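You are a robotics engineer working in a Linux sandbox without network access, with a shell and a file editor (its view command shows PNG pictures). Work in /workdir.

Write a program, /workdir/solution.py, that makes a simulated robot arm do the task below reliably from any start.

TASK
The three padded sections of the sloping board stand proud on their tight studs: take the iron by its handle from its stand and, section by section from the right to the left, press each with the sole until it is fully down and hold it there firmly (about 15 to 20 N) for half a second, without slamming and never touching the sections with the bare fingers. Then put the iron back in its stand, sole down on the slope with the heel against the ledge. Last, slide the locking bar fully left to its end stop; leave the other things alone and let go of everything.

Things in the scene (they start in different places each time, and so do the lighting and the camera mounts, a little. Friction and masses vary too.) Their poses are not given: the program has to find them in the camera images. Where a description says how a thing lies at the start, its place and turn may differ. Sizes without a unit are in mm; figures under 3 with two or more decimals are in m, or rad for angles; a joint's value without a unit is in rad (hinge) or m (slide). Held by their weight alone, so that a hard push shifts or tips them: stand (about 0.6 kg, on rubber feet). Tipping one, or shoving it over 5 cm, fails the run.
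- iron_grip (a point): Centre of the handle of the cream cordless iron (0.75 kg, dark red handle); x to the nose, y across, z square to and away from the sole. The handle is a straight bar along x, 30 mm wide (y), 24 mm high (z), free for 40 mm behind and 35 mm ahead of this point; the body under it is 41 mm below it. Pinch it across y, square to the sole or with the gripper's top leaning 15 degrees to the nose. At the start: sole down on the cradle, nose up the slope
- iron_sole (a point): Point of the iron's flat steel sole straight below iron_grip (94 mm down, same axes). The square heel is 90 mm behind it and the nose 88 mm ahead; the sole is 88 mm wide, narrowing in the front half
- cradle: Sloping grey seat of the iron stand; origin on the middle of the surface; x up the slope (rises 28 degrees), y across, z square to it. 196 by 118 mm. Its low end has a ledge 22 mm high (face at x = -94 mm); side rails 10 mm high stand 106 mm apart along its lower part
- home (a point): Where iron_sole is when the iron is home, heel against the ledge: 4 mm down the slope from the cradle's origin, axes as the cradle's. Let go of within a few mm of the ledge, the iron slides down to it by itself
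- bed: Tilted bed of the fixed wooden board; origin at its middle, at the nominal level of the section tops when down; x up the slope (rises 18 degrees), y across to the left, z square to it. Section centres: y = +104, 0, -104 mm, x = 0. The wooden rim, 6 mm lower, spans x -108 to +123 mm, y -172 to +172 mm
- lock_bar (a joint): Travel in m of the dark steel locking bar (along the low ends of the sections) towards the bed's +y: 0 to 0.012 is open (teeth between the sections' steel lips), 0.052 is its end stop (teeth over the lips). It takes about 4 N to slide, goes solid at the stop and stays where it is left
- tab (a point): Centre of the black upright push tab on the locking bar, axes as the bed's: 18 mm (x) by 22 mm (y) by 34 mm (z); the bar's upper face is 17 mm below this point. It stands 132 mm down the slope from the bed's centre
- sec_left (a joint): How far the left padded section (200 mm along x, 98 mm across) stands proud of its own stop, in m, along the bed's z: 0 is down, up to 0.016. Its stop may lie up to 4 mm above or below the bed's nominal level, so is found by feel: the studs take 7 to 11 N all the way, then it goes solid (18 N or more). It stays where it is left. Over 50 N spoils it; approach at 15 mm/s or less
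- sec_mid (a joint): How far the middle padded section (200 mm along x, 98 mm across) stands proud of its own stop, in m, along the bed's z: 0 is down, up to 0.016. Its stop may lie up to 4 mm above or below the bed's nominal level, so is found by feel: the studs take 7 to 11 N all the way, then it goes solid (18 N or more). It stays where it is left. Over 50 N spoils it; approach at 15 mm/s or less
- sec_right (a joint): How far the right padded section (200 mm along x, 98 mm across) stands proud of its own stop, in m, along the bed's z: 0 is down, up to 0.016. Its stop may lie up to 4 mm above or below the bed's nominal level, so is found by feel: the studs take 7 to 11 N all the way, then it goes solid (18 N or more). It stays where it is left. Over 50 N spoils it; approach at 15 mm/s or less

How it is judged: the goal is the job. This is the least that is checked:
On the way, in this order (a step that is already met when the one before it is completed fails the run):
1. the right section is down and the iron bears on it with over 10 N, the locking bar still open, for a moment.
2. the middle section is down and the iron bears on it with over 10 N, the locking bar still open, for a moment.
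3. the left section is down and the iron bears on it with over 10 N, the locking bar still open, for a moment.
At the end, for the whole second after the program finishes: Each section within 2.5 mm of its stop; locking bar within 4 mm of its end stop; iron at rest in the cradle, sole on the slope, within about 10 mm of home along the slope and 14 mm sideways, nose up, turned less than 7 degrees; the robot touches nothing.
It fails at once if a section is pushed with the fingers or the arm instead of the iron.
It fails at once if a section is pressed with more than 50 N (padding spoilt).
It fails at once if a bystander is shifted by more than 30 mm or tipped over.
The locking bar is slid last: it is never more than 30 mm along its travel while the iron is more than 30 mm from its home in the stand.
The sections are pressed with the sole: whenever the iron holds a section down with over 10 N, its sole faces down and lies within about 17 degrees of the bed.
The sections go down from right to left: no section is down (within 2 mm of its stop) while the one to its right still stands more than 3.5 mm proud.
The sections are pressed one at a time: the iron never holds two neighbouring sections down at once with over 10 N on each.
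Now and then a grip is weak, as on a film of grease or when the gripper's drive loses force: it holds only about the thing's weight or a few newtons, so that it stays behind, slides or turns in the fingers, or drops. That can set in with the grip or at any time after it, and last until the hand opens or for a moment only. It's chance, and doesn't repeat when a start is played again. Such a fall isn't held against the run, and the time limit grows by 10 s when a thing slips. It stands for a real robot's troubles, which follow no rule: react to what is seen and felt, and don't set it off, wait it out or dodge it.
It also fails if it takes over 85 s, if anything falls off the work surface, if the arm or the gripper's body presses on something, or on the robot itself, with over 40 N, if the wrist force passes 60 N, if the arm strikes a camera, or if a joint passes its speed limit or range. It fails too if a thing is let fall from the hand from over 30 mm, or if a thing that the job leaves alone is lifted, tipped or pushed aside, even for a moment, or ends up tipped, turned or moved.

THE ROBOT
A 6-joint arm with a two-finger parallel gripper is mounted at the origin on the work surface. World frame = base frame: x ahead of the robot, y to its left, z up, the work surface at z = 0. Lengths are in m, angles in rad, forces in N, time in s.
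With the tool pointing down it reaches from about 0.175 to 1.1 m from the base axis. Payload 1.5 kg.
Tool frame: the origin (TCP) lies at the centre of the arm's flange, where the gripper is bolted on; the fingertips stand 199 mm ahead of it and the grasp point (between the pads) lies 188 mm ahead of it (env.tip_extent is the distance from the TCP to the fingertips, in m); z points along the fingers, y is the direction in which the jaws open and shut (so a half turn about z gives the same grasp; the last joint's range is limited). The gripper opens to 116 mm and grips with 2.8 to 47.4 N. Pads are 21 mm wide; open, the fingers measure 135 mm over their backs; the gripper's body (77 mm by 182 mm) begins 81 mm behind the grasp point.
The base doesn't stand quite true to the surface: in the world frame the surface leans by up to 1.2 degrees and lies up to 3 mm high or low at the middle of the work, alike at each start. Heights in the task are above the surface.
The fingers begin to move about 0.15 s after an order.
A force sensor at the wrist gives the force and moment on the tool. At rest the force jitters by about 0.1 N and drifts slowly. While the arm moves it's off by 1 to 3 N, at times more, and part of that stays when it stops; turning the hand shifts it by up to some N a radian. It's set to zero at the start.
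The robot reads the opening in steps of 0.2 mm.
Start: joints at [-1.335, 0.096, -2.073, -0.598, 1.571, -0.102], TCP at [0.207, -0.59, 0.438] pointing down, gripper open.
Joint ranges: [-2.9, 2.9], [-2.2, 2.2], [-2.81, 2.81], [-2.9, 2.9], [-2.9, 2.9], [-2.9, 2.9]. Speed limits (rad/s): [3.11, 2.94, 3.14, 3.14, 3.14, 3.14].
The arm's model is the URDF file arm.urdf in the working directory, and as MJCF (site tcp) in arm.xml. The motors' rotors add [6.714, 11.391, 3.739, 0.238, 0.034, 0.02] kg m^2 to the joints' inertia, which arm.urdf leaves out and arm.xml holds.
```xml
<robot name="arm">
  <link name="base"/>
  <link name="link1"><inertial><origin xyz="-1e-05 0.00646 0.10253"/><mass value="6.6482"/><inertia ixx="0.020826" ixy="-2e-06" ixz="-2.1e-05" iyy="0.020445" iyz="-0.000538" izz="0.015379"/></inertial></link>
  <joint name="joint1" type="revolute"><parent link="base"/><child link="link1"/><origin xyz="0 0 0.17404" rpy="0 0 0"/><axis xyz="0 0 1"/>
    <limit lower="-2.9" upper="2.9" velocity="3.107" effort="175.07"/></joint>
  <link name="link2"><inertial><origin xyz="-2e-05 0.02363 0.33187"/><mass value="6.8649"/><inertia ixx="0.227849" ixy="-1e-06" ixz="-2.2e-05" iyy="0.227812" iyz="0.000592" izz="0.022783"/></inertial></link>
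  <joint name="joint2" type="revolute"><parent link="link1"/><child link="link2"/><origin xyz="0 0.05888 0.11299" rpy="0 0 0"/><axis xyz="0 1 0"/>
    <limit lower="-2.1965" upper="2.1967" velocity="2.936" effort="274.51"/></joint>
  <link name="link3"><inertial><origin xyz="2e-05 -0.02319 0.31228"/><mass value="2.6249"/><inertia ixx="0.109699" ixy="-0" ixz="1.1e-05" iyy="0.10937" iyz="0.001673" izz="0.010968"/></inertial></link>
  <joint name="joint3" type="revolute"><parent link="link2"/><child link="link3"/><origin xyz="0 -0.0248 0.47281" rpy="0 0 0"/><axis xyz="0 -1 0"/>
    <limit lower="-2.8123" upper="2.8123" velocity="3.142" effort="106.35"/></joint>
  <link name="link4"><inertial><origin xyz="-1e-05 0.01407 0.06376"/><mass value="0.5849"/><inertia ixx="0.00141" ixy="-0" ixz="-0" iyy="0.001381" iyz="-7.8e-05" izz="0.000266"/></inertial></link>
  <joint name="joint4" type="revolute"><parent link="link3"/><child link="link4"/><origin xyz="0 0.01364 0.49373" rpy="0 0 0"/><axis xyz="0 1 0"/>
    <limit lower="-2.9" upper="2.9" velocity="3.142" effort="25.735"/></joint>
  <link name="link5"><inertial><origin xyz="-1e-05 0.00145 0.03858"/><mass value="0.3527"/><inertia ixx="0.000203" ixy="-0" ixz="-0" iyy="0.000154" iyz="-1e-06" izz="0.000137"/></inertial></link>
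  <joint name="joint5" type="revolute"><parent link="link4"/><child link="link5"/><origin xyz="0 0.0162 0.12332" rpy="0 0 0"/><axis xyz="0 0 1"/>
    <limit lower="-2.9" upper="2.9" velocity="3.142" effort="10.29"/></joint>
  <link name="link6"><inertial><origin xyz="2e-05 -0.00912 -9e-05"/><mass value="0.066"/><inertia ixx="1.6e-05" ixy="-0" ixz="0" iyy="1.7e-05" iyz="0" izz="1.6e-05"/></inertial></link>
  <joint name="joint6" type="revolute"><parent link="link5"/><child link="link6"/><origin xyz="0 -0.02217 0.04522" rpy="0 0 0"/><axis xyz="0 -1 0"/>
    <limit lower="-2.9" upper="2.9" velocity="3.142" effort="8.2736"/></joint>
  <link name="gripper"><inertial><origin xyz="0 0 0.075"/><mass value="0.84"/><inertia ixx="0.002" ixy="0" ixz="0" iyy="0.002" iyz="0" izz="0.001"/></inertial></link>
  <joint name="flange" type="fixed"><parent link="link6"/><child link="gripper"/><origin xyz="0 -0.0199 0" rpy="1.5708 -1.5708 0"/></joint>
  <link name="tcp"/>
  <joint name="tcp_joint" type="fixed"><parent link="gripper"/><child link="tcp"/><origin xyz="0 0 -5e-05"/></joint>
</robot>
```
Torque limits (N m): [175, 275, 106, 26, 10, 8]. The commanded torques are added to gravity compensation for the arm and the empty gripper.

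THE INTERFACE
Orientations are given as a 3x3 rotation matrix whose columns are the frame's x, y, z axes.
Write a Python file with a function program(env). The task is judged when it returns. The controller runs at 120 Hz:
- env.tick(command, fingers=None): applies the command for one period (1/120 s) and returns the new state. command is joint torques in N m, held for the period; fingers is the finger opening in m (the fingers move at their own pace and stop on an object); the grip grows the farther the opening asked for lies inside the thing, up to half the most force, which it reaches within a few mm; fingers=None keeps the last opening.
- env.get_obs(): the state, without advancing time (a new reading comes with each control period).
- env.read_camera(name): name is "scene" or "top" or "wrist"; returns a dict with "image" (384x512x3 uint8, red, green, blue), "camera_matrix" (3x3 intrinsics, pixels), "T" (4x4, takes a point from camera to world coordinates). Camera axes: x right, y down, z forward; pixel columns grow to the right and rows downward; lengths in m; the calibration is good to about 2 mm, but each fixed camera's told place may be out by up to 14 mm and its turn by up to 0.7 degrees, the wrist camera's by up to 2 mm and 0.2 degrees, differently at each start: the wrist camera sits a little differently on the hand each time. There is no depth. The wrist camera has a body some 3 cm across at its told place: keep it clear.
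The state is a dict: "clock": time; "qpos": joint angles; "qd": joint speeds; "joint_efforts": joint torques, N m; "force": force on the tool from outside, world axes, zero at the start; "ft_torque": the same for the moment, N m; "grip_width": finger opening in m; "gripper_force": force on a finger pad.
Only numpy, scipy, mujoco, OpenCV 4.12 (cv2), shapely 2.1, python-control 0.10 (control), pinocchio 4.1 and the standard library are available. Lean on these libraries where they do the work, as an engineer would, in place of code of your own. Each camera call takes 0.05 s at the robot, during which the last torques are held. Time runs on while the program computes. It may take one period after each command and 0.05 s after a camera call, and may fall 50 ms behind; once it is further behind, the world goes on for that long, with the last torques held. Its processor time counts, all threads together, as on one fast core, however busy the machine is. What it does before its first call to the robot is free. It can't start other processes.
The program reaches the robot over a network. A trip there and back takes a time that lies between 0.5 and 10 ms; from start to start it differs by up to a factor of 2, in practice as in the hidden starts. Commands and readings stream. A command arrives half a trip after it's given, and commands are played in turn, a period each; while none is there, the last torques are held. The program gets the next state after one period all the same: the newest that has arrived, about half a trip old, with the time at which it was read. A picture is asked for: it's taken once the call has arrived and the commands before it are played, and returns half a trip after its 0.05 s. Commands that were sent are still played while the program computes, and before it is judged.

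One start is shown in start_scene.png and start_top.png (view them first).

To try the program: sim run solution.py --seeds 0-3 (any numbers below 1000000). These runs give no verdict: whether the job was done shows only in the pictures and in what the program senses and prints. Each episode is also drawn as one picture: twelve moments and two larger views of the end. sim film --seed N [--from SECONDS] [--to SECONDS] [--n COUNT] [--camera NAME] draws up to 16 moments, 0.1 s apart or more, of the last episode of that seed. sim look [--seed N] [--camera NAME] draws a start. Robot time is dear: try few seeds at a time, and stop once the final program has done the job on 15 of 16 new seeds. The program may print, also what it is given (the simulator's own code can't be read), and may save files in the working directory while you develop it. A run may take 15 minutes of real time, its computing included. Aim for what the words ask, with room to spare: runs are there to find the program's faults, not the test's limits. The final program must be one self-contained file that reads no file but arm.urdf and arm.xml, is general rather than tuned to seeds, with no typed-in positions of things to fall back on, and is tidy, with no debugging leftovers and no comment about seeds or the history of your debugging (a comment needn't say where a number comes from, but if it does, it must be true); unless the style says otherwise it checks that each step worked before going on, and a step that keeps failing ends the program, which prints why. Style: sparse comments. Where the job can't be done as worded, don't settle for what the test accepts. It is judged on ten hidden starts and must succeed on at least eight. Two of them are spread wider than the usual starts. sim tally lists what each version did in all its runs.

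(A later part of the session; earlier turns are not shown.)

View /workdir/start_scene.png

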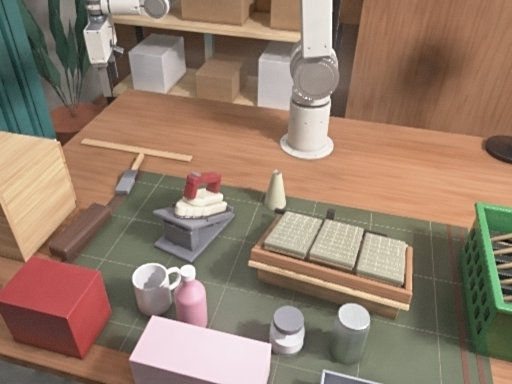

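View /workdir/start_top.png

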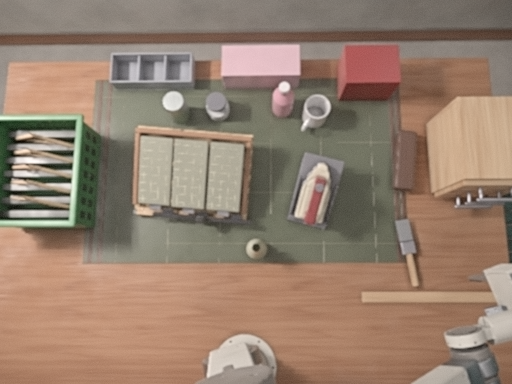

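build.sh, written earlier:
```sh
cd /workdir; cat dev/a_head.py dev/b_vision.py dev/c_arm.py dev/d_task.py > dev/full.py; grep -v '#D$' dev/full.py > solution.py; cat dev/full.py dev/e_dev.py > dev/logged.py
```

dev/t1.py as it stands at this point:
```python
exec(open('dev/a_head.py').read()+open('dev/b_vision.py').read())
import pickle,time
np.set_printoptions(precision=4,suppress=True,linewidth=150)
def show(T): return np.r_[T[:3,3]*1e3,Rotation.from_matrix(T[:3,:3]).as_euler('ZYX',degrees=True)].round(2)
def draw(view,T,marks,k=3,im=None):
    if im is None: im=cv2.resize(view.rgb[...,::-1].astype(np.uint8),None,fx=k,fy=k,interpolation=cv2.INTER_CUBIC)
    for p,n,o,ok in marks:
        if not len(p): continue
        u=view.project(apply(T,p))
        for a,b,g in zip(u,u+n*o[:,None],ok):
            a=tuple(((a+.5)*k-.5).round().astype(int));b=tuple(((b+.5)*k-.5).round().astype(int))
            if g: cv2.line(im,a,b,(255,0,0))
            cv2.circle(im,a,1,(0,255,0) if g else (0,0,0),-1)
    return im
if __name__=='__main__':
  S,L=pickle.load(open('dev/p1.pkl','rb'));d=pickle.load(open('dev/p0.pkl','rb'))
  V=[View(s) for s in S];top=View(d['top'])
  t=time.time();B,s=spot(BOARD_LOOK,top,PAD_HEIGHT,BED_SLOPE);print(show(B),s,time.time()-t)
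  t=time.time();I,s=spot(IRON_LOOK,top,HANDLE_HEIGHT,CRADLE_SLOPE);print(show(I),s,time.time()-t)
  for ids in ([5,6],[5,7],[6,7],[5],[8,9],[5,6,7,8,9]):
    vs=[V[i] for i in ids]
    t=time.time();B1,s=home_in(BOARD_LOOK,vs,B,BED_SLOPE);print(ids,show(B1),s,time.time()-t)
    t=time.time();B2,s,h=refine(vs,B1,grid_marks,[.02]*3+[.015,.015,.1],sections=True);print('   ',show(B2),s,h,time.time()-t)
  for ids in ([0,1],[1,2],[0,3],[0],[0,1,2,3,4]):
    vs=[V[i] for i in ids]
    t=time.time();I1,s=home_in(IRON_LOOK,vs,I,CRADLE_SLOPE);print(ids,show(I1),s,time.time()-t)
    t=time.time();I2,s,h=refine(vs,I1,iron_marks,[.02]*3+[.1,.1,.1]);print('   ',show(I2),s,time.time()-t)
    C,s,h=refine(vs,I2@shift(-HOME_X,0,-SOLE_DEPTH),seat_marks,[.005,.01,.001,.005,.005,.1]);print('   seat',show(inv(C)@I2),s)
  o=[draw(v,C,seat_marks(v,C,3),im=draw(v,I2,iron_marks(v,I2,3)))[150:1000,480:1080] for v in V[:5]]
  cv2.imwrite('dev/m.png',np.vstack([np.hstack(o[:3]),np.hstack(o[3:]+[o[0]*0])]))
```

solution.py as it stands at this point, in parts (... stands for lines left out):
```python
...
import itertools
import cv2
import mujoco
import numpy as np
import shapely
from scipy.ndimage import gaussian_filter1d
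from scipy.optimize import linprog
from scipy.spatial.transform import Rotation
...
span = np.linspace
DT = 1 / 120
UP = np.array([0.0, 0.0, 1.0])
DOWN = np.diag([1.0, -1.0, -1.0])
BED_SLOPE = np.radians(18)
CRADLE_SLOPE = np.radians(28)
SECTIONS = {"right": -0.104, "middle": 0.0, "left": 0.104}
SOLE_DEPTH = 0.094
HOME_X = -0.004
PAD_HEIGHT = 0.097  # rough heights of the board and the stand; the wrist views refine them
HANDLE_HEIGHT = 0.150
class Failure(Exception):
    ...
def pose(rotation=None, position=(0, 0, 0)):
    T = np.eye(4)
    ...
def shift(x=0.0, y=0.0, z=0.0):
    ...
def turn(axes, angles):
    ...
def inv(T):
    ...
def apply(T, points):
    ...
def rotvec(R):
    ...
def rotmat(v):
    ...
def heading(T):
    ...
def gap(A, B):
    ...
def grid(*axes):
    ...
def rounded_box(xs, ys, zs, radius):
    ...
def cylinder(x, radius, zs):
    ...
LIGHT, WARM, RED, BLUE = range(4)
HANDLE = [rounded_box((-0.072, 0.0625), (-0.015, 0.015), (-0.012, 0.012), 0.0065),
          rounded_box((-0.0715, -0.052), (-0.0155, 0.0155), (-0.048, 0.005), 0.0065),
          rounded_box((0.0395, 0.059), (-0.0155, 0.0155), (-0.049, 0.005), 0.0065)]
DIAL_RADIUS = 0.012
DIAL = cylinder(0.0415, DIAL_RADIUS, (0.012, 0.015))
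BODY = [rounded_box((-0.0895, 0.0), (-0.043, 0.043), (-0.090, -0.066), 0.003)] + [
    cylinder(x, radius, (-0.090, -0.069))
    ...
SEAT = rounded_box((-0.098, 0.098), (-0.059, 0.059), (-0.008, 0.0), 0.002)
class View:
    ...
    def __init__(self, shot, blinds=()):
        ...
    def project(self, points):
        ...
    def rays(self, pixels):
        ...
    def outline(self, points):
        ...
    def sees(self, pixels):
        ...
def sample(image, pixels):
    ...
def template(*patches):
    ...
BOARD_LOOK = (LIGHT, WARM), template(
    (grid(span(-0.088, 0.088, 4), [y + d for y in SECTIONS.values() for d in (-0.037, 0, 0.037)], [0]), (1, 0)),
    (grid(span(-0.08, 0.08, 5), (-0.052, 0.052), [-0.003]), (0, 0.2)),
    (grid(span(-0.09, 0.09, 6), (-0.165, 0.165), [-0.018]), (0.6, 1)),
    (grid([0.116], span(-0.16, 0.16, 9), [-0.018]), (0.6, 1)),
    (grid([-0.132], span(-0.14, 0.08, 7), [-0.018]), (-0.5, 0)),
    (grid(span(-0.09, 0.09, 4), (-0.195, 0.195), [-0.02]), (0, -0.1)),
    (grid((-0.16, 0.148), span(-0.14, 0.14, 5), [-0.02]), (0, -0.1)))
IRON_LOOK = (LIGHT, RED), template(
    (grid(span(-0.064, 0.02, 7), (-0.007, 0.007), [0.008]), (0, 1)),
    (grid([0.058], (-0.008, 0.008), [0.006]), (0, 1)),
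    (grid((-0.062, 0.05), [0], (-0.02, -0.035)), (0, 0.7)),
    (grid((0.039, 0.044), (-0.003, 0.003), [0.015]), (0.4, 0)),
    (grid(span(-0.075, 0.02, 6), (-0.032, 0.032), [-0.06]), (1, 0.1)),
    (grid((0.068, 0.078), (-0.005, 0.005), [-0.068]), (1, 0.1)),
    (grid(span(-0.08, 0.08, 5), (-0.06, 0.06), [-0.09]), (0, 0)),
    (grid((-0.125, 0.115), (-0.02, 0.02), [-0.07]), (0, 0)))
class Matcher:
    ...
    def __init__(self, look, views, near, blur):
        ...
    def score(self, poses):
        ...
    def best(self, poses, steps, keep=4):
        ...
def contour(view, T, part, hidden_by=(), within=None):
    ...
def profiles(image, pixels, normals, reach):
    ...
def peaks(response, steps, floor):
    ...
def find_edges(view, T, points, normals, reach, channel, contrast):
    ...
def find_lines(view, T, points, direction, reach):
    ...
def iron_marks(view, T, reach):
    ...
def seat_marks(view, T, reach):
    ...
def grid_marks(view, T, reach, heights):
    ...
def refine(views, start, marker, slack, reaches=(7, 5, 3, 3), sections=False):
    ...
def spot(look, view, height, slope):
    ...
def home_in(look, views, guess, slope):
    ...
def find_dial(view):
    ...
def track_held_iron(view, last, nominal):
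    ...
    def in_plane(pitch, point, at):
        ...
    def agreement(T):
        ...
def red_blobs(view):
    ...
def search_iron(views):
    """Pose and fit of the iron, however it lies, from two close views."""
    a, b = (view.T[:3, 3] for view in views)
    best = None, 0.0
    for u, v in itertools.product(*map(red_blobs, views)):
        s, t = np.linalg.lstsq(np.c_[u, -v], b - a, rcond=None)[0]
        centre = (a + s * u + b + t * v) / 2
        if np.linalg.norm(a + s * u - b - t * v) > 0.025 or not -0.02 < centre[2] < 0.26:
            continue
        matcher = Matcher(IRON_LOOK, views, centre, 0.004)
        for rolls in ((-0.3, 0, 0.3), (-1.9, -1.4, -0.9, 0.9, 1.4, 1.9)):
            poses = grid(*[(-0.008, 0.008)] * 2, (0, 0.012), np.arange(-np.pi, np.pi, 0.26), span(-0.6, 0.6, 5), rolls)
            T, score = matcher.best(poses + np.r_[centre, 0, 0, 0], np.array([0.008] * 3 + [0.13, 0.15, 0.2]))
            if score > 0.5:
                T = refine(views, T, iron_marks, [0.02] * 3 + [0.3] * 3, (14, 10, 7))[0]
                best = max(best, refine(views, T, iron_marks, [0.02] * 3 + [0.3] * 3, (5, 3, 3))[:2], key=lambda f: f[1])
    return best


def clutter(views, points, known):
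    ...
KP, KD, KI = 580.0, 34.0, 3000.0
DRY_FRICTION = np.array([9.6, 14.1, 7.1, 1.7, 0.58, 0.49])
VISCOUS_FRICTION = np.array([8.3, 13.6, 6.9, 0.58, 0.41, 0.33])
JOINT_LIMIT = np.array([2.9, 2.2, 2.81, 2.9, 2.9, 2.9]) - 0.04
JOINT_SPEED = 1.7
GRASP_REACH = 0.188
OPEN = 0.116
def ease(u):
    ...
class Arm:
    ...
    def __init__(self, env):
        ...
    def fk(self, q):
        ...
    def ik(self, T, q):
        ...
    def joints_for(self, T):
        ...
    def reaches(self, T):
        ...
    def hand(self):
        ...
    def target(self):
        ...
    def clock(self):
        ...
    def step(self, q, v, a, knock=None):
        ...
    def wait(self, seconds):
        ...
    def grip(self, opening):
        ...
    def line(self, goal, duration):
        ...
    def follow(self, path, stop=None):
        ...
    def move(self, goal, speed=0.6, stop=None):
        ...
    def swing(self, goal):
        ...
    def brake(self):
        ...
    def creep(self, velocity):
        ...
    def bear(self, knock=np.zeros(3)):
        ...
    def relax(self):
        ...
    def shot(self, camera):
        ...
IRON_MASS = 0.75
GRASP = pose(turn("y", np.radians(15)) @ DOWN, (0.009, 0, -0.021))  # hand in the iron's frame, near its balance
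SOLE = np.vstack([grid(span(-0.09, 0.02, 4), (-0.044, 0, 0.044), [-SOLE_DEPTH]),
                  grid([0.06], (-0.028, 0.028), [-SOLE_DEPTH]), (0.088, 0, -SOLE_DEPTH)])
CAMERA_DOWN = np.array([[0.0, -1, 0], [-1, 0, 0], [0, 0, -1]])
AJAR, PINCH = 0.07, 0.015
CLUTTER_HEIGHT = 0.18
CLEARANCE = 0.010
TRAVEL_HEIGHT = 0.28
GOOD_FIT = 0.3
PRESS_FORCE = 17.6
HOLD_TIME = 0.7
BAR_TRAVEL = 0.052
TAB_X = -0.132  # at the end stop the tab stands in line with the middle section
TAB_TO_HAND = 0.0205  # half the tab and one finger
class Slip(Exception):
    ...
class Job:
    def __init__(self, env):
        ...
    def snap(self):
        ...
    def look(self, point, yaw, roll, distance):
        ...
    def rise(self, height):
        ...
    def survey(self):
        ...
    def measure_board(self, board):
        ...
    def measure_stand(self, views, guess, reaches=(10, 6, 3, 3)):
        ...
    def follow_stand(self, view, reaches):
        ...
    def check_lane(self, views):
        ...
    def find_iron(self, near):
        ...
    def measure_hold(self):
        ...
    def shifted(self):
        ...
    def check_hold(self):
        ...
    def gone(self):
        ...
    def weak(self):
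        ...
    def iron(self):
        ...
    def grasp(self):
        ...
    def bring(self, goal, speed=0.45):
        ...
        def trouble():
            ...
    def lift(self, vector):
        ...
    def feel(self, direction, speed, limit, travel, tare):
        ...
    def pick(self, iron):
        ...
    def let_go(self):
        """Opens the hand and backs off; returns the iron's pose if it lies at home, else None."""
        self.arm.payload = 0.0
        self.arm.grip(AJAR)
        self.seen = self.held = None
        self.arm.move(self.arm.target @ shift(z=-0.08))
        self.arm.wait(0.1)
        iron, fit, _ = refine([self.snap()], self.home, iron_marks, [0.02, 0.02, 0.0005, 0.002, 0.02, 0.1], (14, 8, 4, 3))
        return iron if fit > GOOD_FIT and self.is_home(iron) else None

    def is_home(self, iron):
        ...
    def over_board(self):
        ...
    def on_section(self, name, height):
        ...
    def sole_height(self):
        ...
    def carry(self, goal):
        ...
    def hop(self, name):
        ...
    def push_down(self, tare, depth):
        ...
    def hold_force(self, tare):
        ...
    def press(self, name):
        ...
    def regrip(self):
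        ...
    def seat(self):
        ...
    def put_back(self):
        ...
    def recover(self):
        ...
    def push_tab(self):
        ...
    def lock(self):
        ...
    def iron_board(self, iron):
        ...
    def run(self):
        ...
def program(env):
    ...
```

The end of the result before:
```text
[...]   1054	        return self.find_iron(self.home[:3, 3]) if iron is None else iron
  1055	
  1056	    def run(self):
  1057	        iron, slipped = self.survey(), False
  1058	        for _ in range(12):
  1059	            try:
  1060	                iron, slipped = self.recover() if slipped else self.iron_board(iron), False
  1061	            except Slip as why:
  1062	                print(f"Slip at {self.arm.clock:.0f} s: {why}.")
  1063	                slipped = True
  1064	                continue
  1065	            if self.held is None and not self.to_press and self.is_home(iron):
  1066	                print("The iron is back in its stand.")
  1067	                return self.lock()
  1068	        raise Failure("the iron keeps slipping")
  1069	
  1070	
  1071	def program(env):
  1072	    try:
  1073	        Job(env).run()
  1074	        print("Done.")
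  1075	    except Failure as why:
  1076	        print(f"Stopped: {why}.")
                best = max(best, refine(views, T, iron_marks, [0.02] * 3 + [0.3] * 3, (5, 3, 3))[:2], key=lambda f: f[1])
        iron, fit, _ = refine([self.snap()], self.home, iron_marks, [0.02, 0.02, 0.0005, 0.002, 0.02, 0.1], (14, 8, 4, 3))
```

```bash
cd /workdir && python - <<'E'
import re
p='dev/b_vision.py'; s=open(p).read()
old="""                T = refine(views, T, iron_marks, [0.02] * 3 + [0.3] * 3, (14, 10, 7))[0]
                best = max(best, refine(views, T, iron_marks, [0.02] * 3 + [0.3] * 3, (5, 3, 3))[:2], key=lambda f: f[1])
"""
new="""                for reaches in ((14, 10, 7), (5, 3, 3)):
                    T, fit, _ = refine(views, T, iron_marks, [0.02] * 3 + [0.3] * 3, reaches)
                if fit > best[1]:
                    best = T, fit
"""
assert old in s; open(p,'w').write(s.replace(old,new))
p='dev/d_task.py'; s=open(p).read()
old="""        iron, fit, _ = refine([self.snap()], self.home, iron_marks, [0.02, 0.02, 0.0005, 0.002, 0.02, 0.1], (14, 8, 4, 3))
"""
new="""        slack = [0.02, 0.02, 0.0005, 0.002, 0.02, 0.1]
        iron, fit, _ = refine([self.snap()], self.home, iron_marks, slack, (14, 8, 4, 3))
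"""
assert old in s; open(p,'w').write(s.replace(old,new))
E
sh dev/build.sh; awk 'length>120' solution.py; cat dev/t11.py; export OMP_NUM_THREADS=1; python dev/t11.py 2>&1 | tail -20; python -m pyflakes solution.py 2>&1 | head
```

```text
import builtins
src=''.join(l for l in open('solution.py') if '#D' not in l)
exec(src)
rng=np.random.default_rng(1);P=builtins.print;print=lambda *a,**k:None
MOUNT=pose(turn('ZYX',np.radians([90,0,-16.18])),(.0826,.0067,-.168))
class E:
    def get_obs(s): return dict(qpos=np.array([-1.335,.096,-2.073,-.598,1.571,-.102]),force=np.zeros(3),clock=0,grip_width=.03,gripper_force=23)
def follow(s,path,stop=None):
    s.q=path[-1];s.obs['qpos']=s.q;s.t=getattr(s,'t',0)+len(path)*DT
    s.lo=min(getattr(s,'lo',0),path[:,2].min());s.vm=max(getattr(s,'vm',0),abs(np.diff(path,axis=0)).max()/DT)
    if getattr(s,'sw',0): s.zmin=min(getattr(s,'zmin',1),min(s.fk(q)[2,3] for q in path[::8]))
    return True
Arm.follow=follow;Arm.wait=lambda s,t:np.zeros(3);Arm.grip=lambda s,o:None
_sw=Arm.swing
def sw(s,g): s.sw=1;_sw(s,g);s.sw=0
Arm.swing=sw
def creep(s,v): s.fk(s.q);s.q=s.q+np.linalg.solve(s.J,np.r_[v,0,0,0])*DT;s.obs['qpos']=s.q;s.lo=min(s.lo,s.q[2])
Arm.creep=creep
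Job.snap=lambda s:None;Job.measure_hold=lambda s:inv(GRASP);Job.measure_stand=lambda s,*v:s.home;Job.feel=lambda *a:True
def pd(s,t,d): s.arm.move(shift(*(-.018*s.bed[:3,2]))@s.arm.target);return True
Job.push_down=pd
def lg(s): s.seen=s.held=None;s.arm.move(s.arm.target@shift(z=-.08));return s.home
Job.let_go=lg
bad=0;Z=[]
for k in range(120):
    ex=lambda a,b:rng.choice([a,b,rng.uniform(a,b)])
    B=pose(turn('ZY',(ex(-.7,.75),-BED_SLOPE)),(ex(.46,.66),ex(.02,.30),.097));I=pose(turn('ZY',(ex(-.45,.3),-CRADLE_SLOPE)),(ex(.34,.68),ex(-.43,-.13),.15))
    if B[1,3]-I[1,3]<.28: continue
    J=Job.__new__(Job);J.arm=Arm(E());J.tip=.0113;J.wrist_mount=MOUNT;J.bed=B;J.home=I;J.tops=dict.fromkeys(SECTIONS,0.);J.to_press=list(SECTIONS);J.held=J.view=None;J.lane_clear=k%2
    st='look'
    try:
        J.rise(.33);J.look(I[:3,3],heading(I),-.35,.36);J.look((I[:3,3]+apply(B,(0,-.17,0)))/2-(.015,0,.05),heading(I)/2+heading(B)/2,0,.44)
        for r in (.12,-.28): J.look(B[:3,3]-(.02,0,0),heading(B),r,.42)
        J.look(I[:3,3],heading(I),.05,.31);st='iron';J.iron_board(I);st='lock';J.lock()
    except Failure as e:
        if "go solid" not in str(e): bad+=1;P(st,e,B[:2,3].round(2),round(heading(B),2),I[:2,3].round(2),round(heading(I),2))
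    Z.append([J.arm.zmin,J.arm.lo,J.arm.vm,J.arm.t])
P(bad,len(Z),np.min(Z,0),np.max(Z,0))
iron the arm cannot reach [ 0.345 -0.129  0.189] [0.66 0.3 ] 0.75 [ 0.34 -0.13] 0.09
iron the arm cannot reach [ 0.327 -0.123  0.239] [0.46 0.3 ] 0.34 [ 0.34 -0.13] -0.45
iron the arm cannot reach [ 0.327 -0.123  0.239] [0.46 0.3 ] -0.7 [ 0.34 -0.13] -0.45
iron the arm cannot reach [ 0.35  -0.127  0.169] [0.66 0.3 ] -0.7 [ 0.34 -0.13] 0.3
iron the arm cannot reach [ 0.33  -0.127  0.229] [0.59 0.18] -0.7 [ 0.34 -0.13] -0.3
iron the arm cannot reach [ 0.35  -0.127  0.169] [0.46 0.17] 0.75 [ 0.34 -0.13] 0.3
iron the arm cannot reach [ 0.344 -0.13   0.198] [0.6  0.21] 0.66 [ 0.34 -0.13] -0.02
iron the arm cannot reach [ 0.327 -0.123  0.239] [0.46 0.23] -0.7 [ 0.34 -0.13] -0.45
iron the arm cannot reach [ 0.327 -0.123  0.239] [0.46 0.3 ] -0.35 [ 0.34 -0.13] -0.45
iron the arm cannot reach [ 0.35  -0.127  0.169] [0.46 0.24] -0.7 [ 0.34 -0.13] 0.3
iron the arm cannot reach [ 0.327 -0.123  0.239] [0.66 0.18] 0.75 [ 0.34 -0.13] -0.45
11 93 [ 0.25282142 -2.76771936  1.59104003  5.60833333] [ 0.275828   -2.28767511  1.70010545 37.93333333]
```

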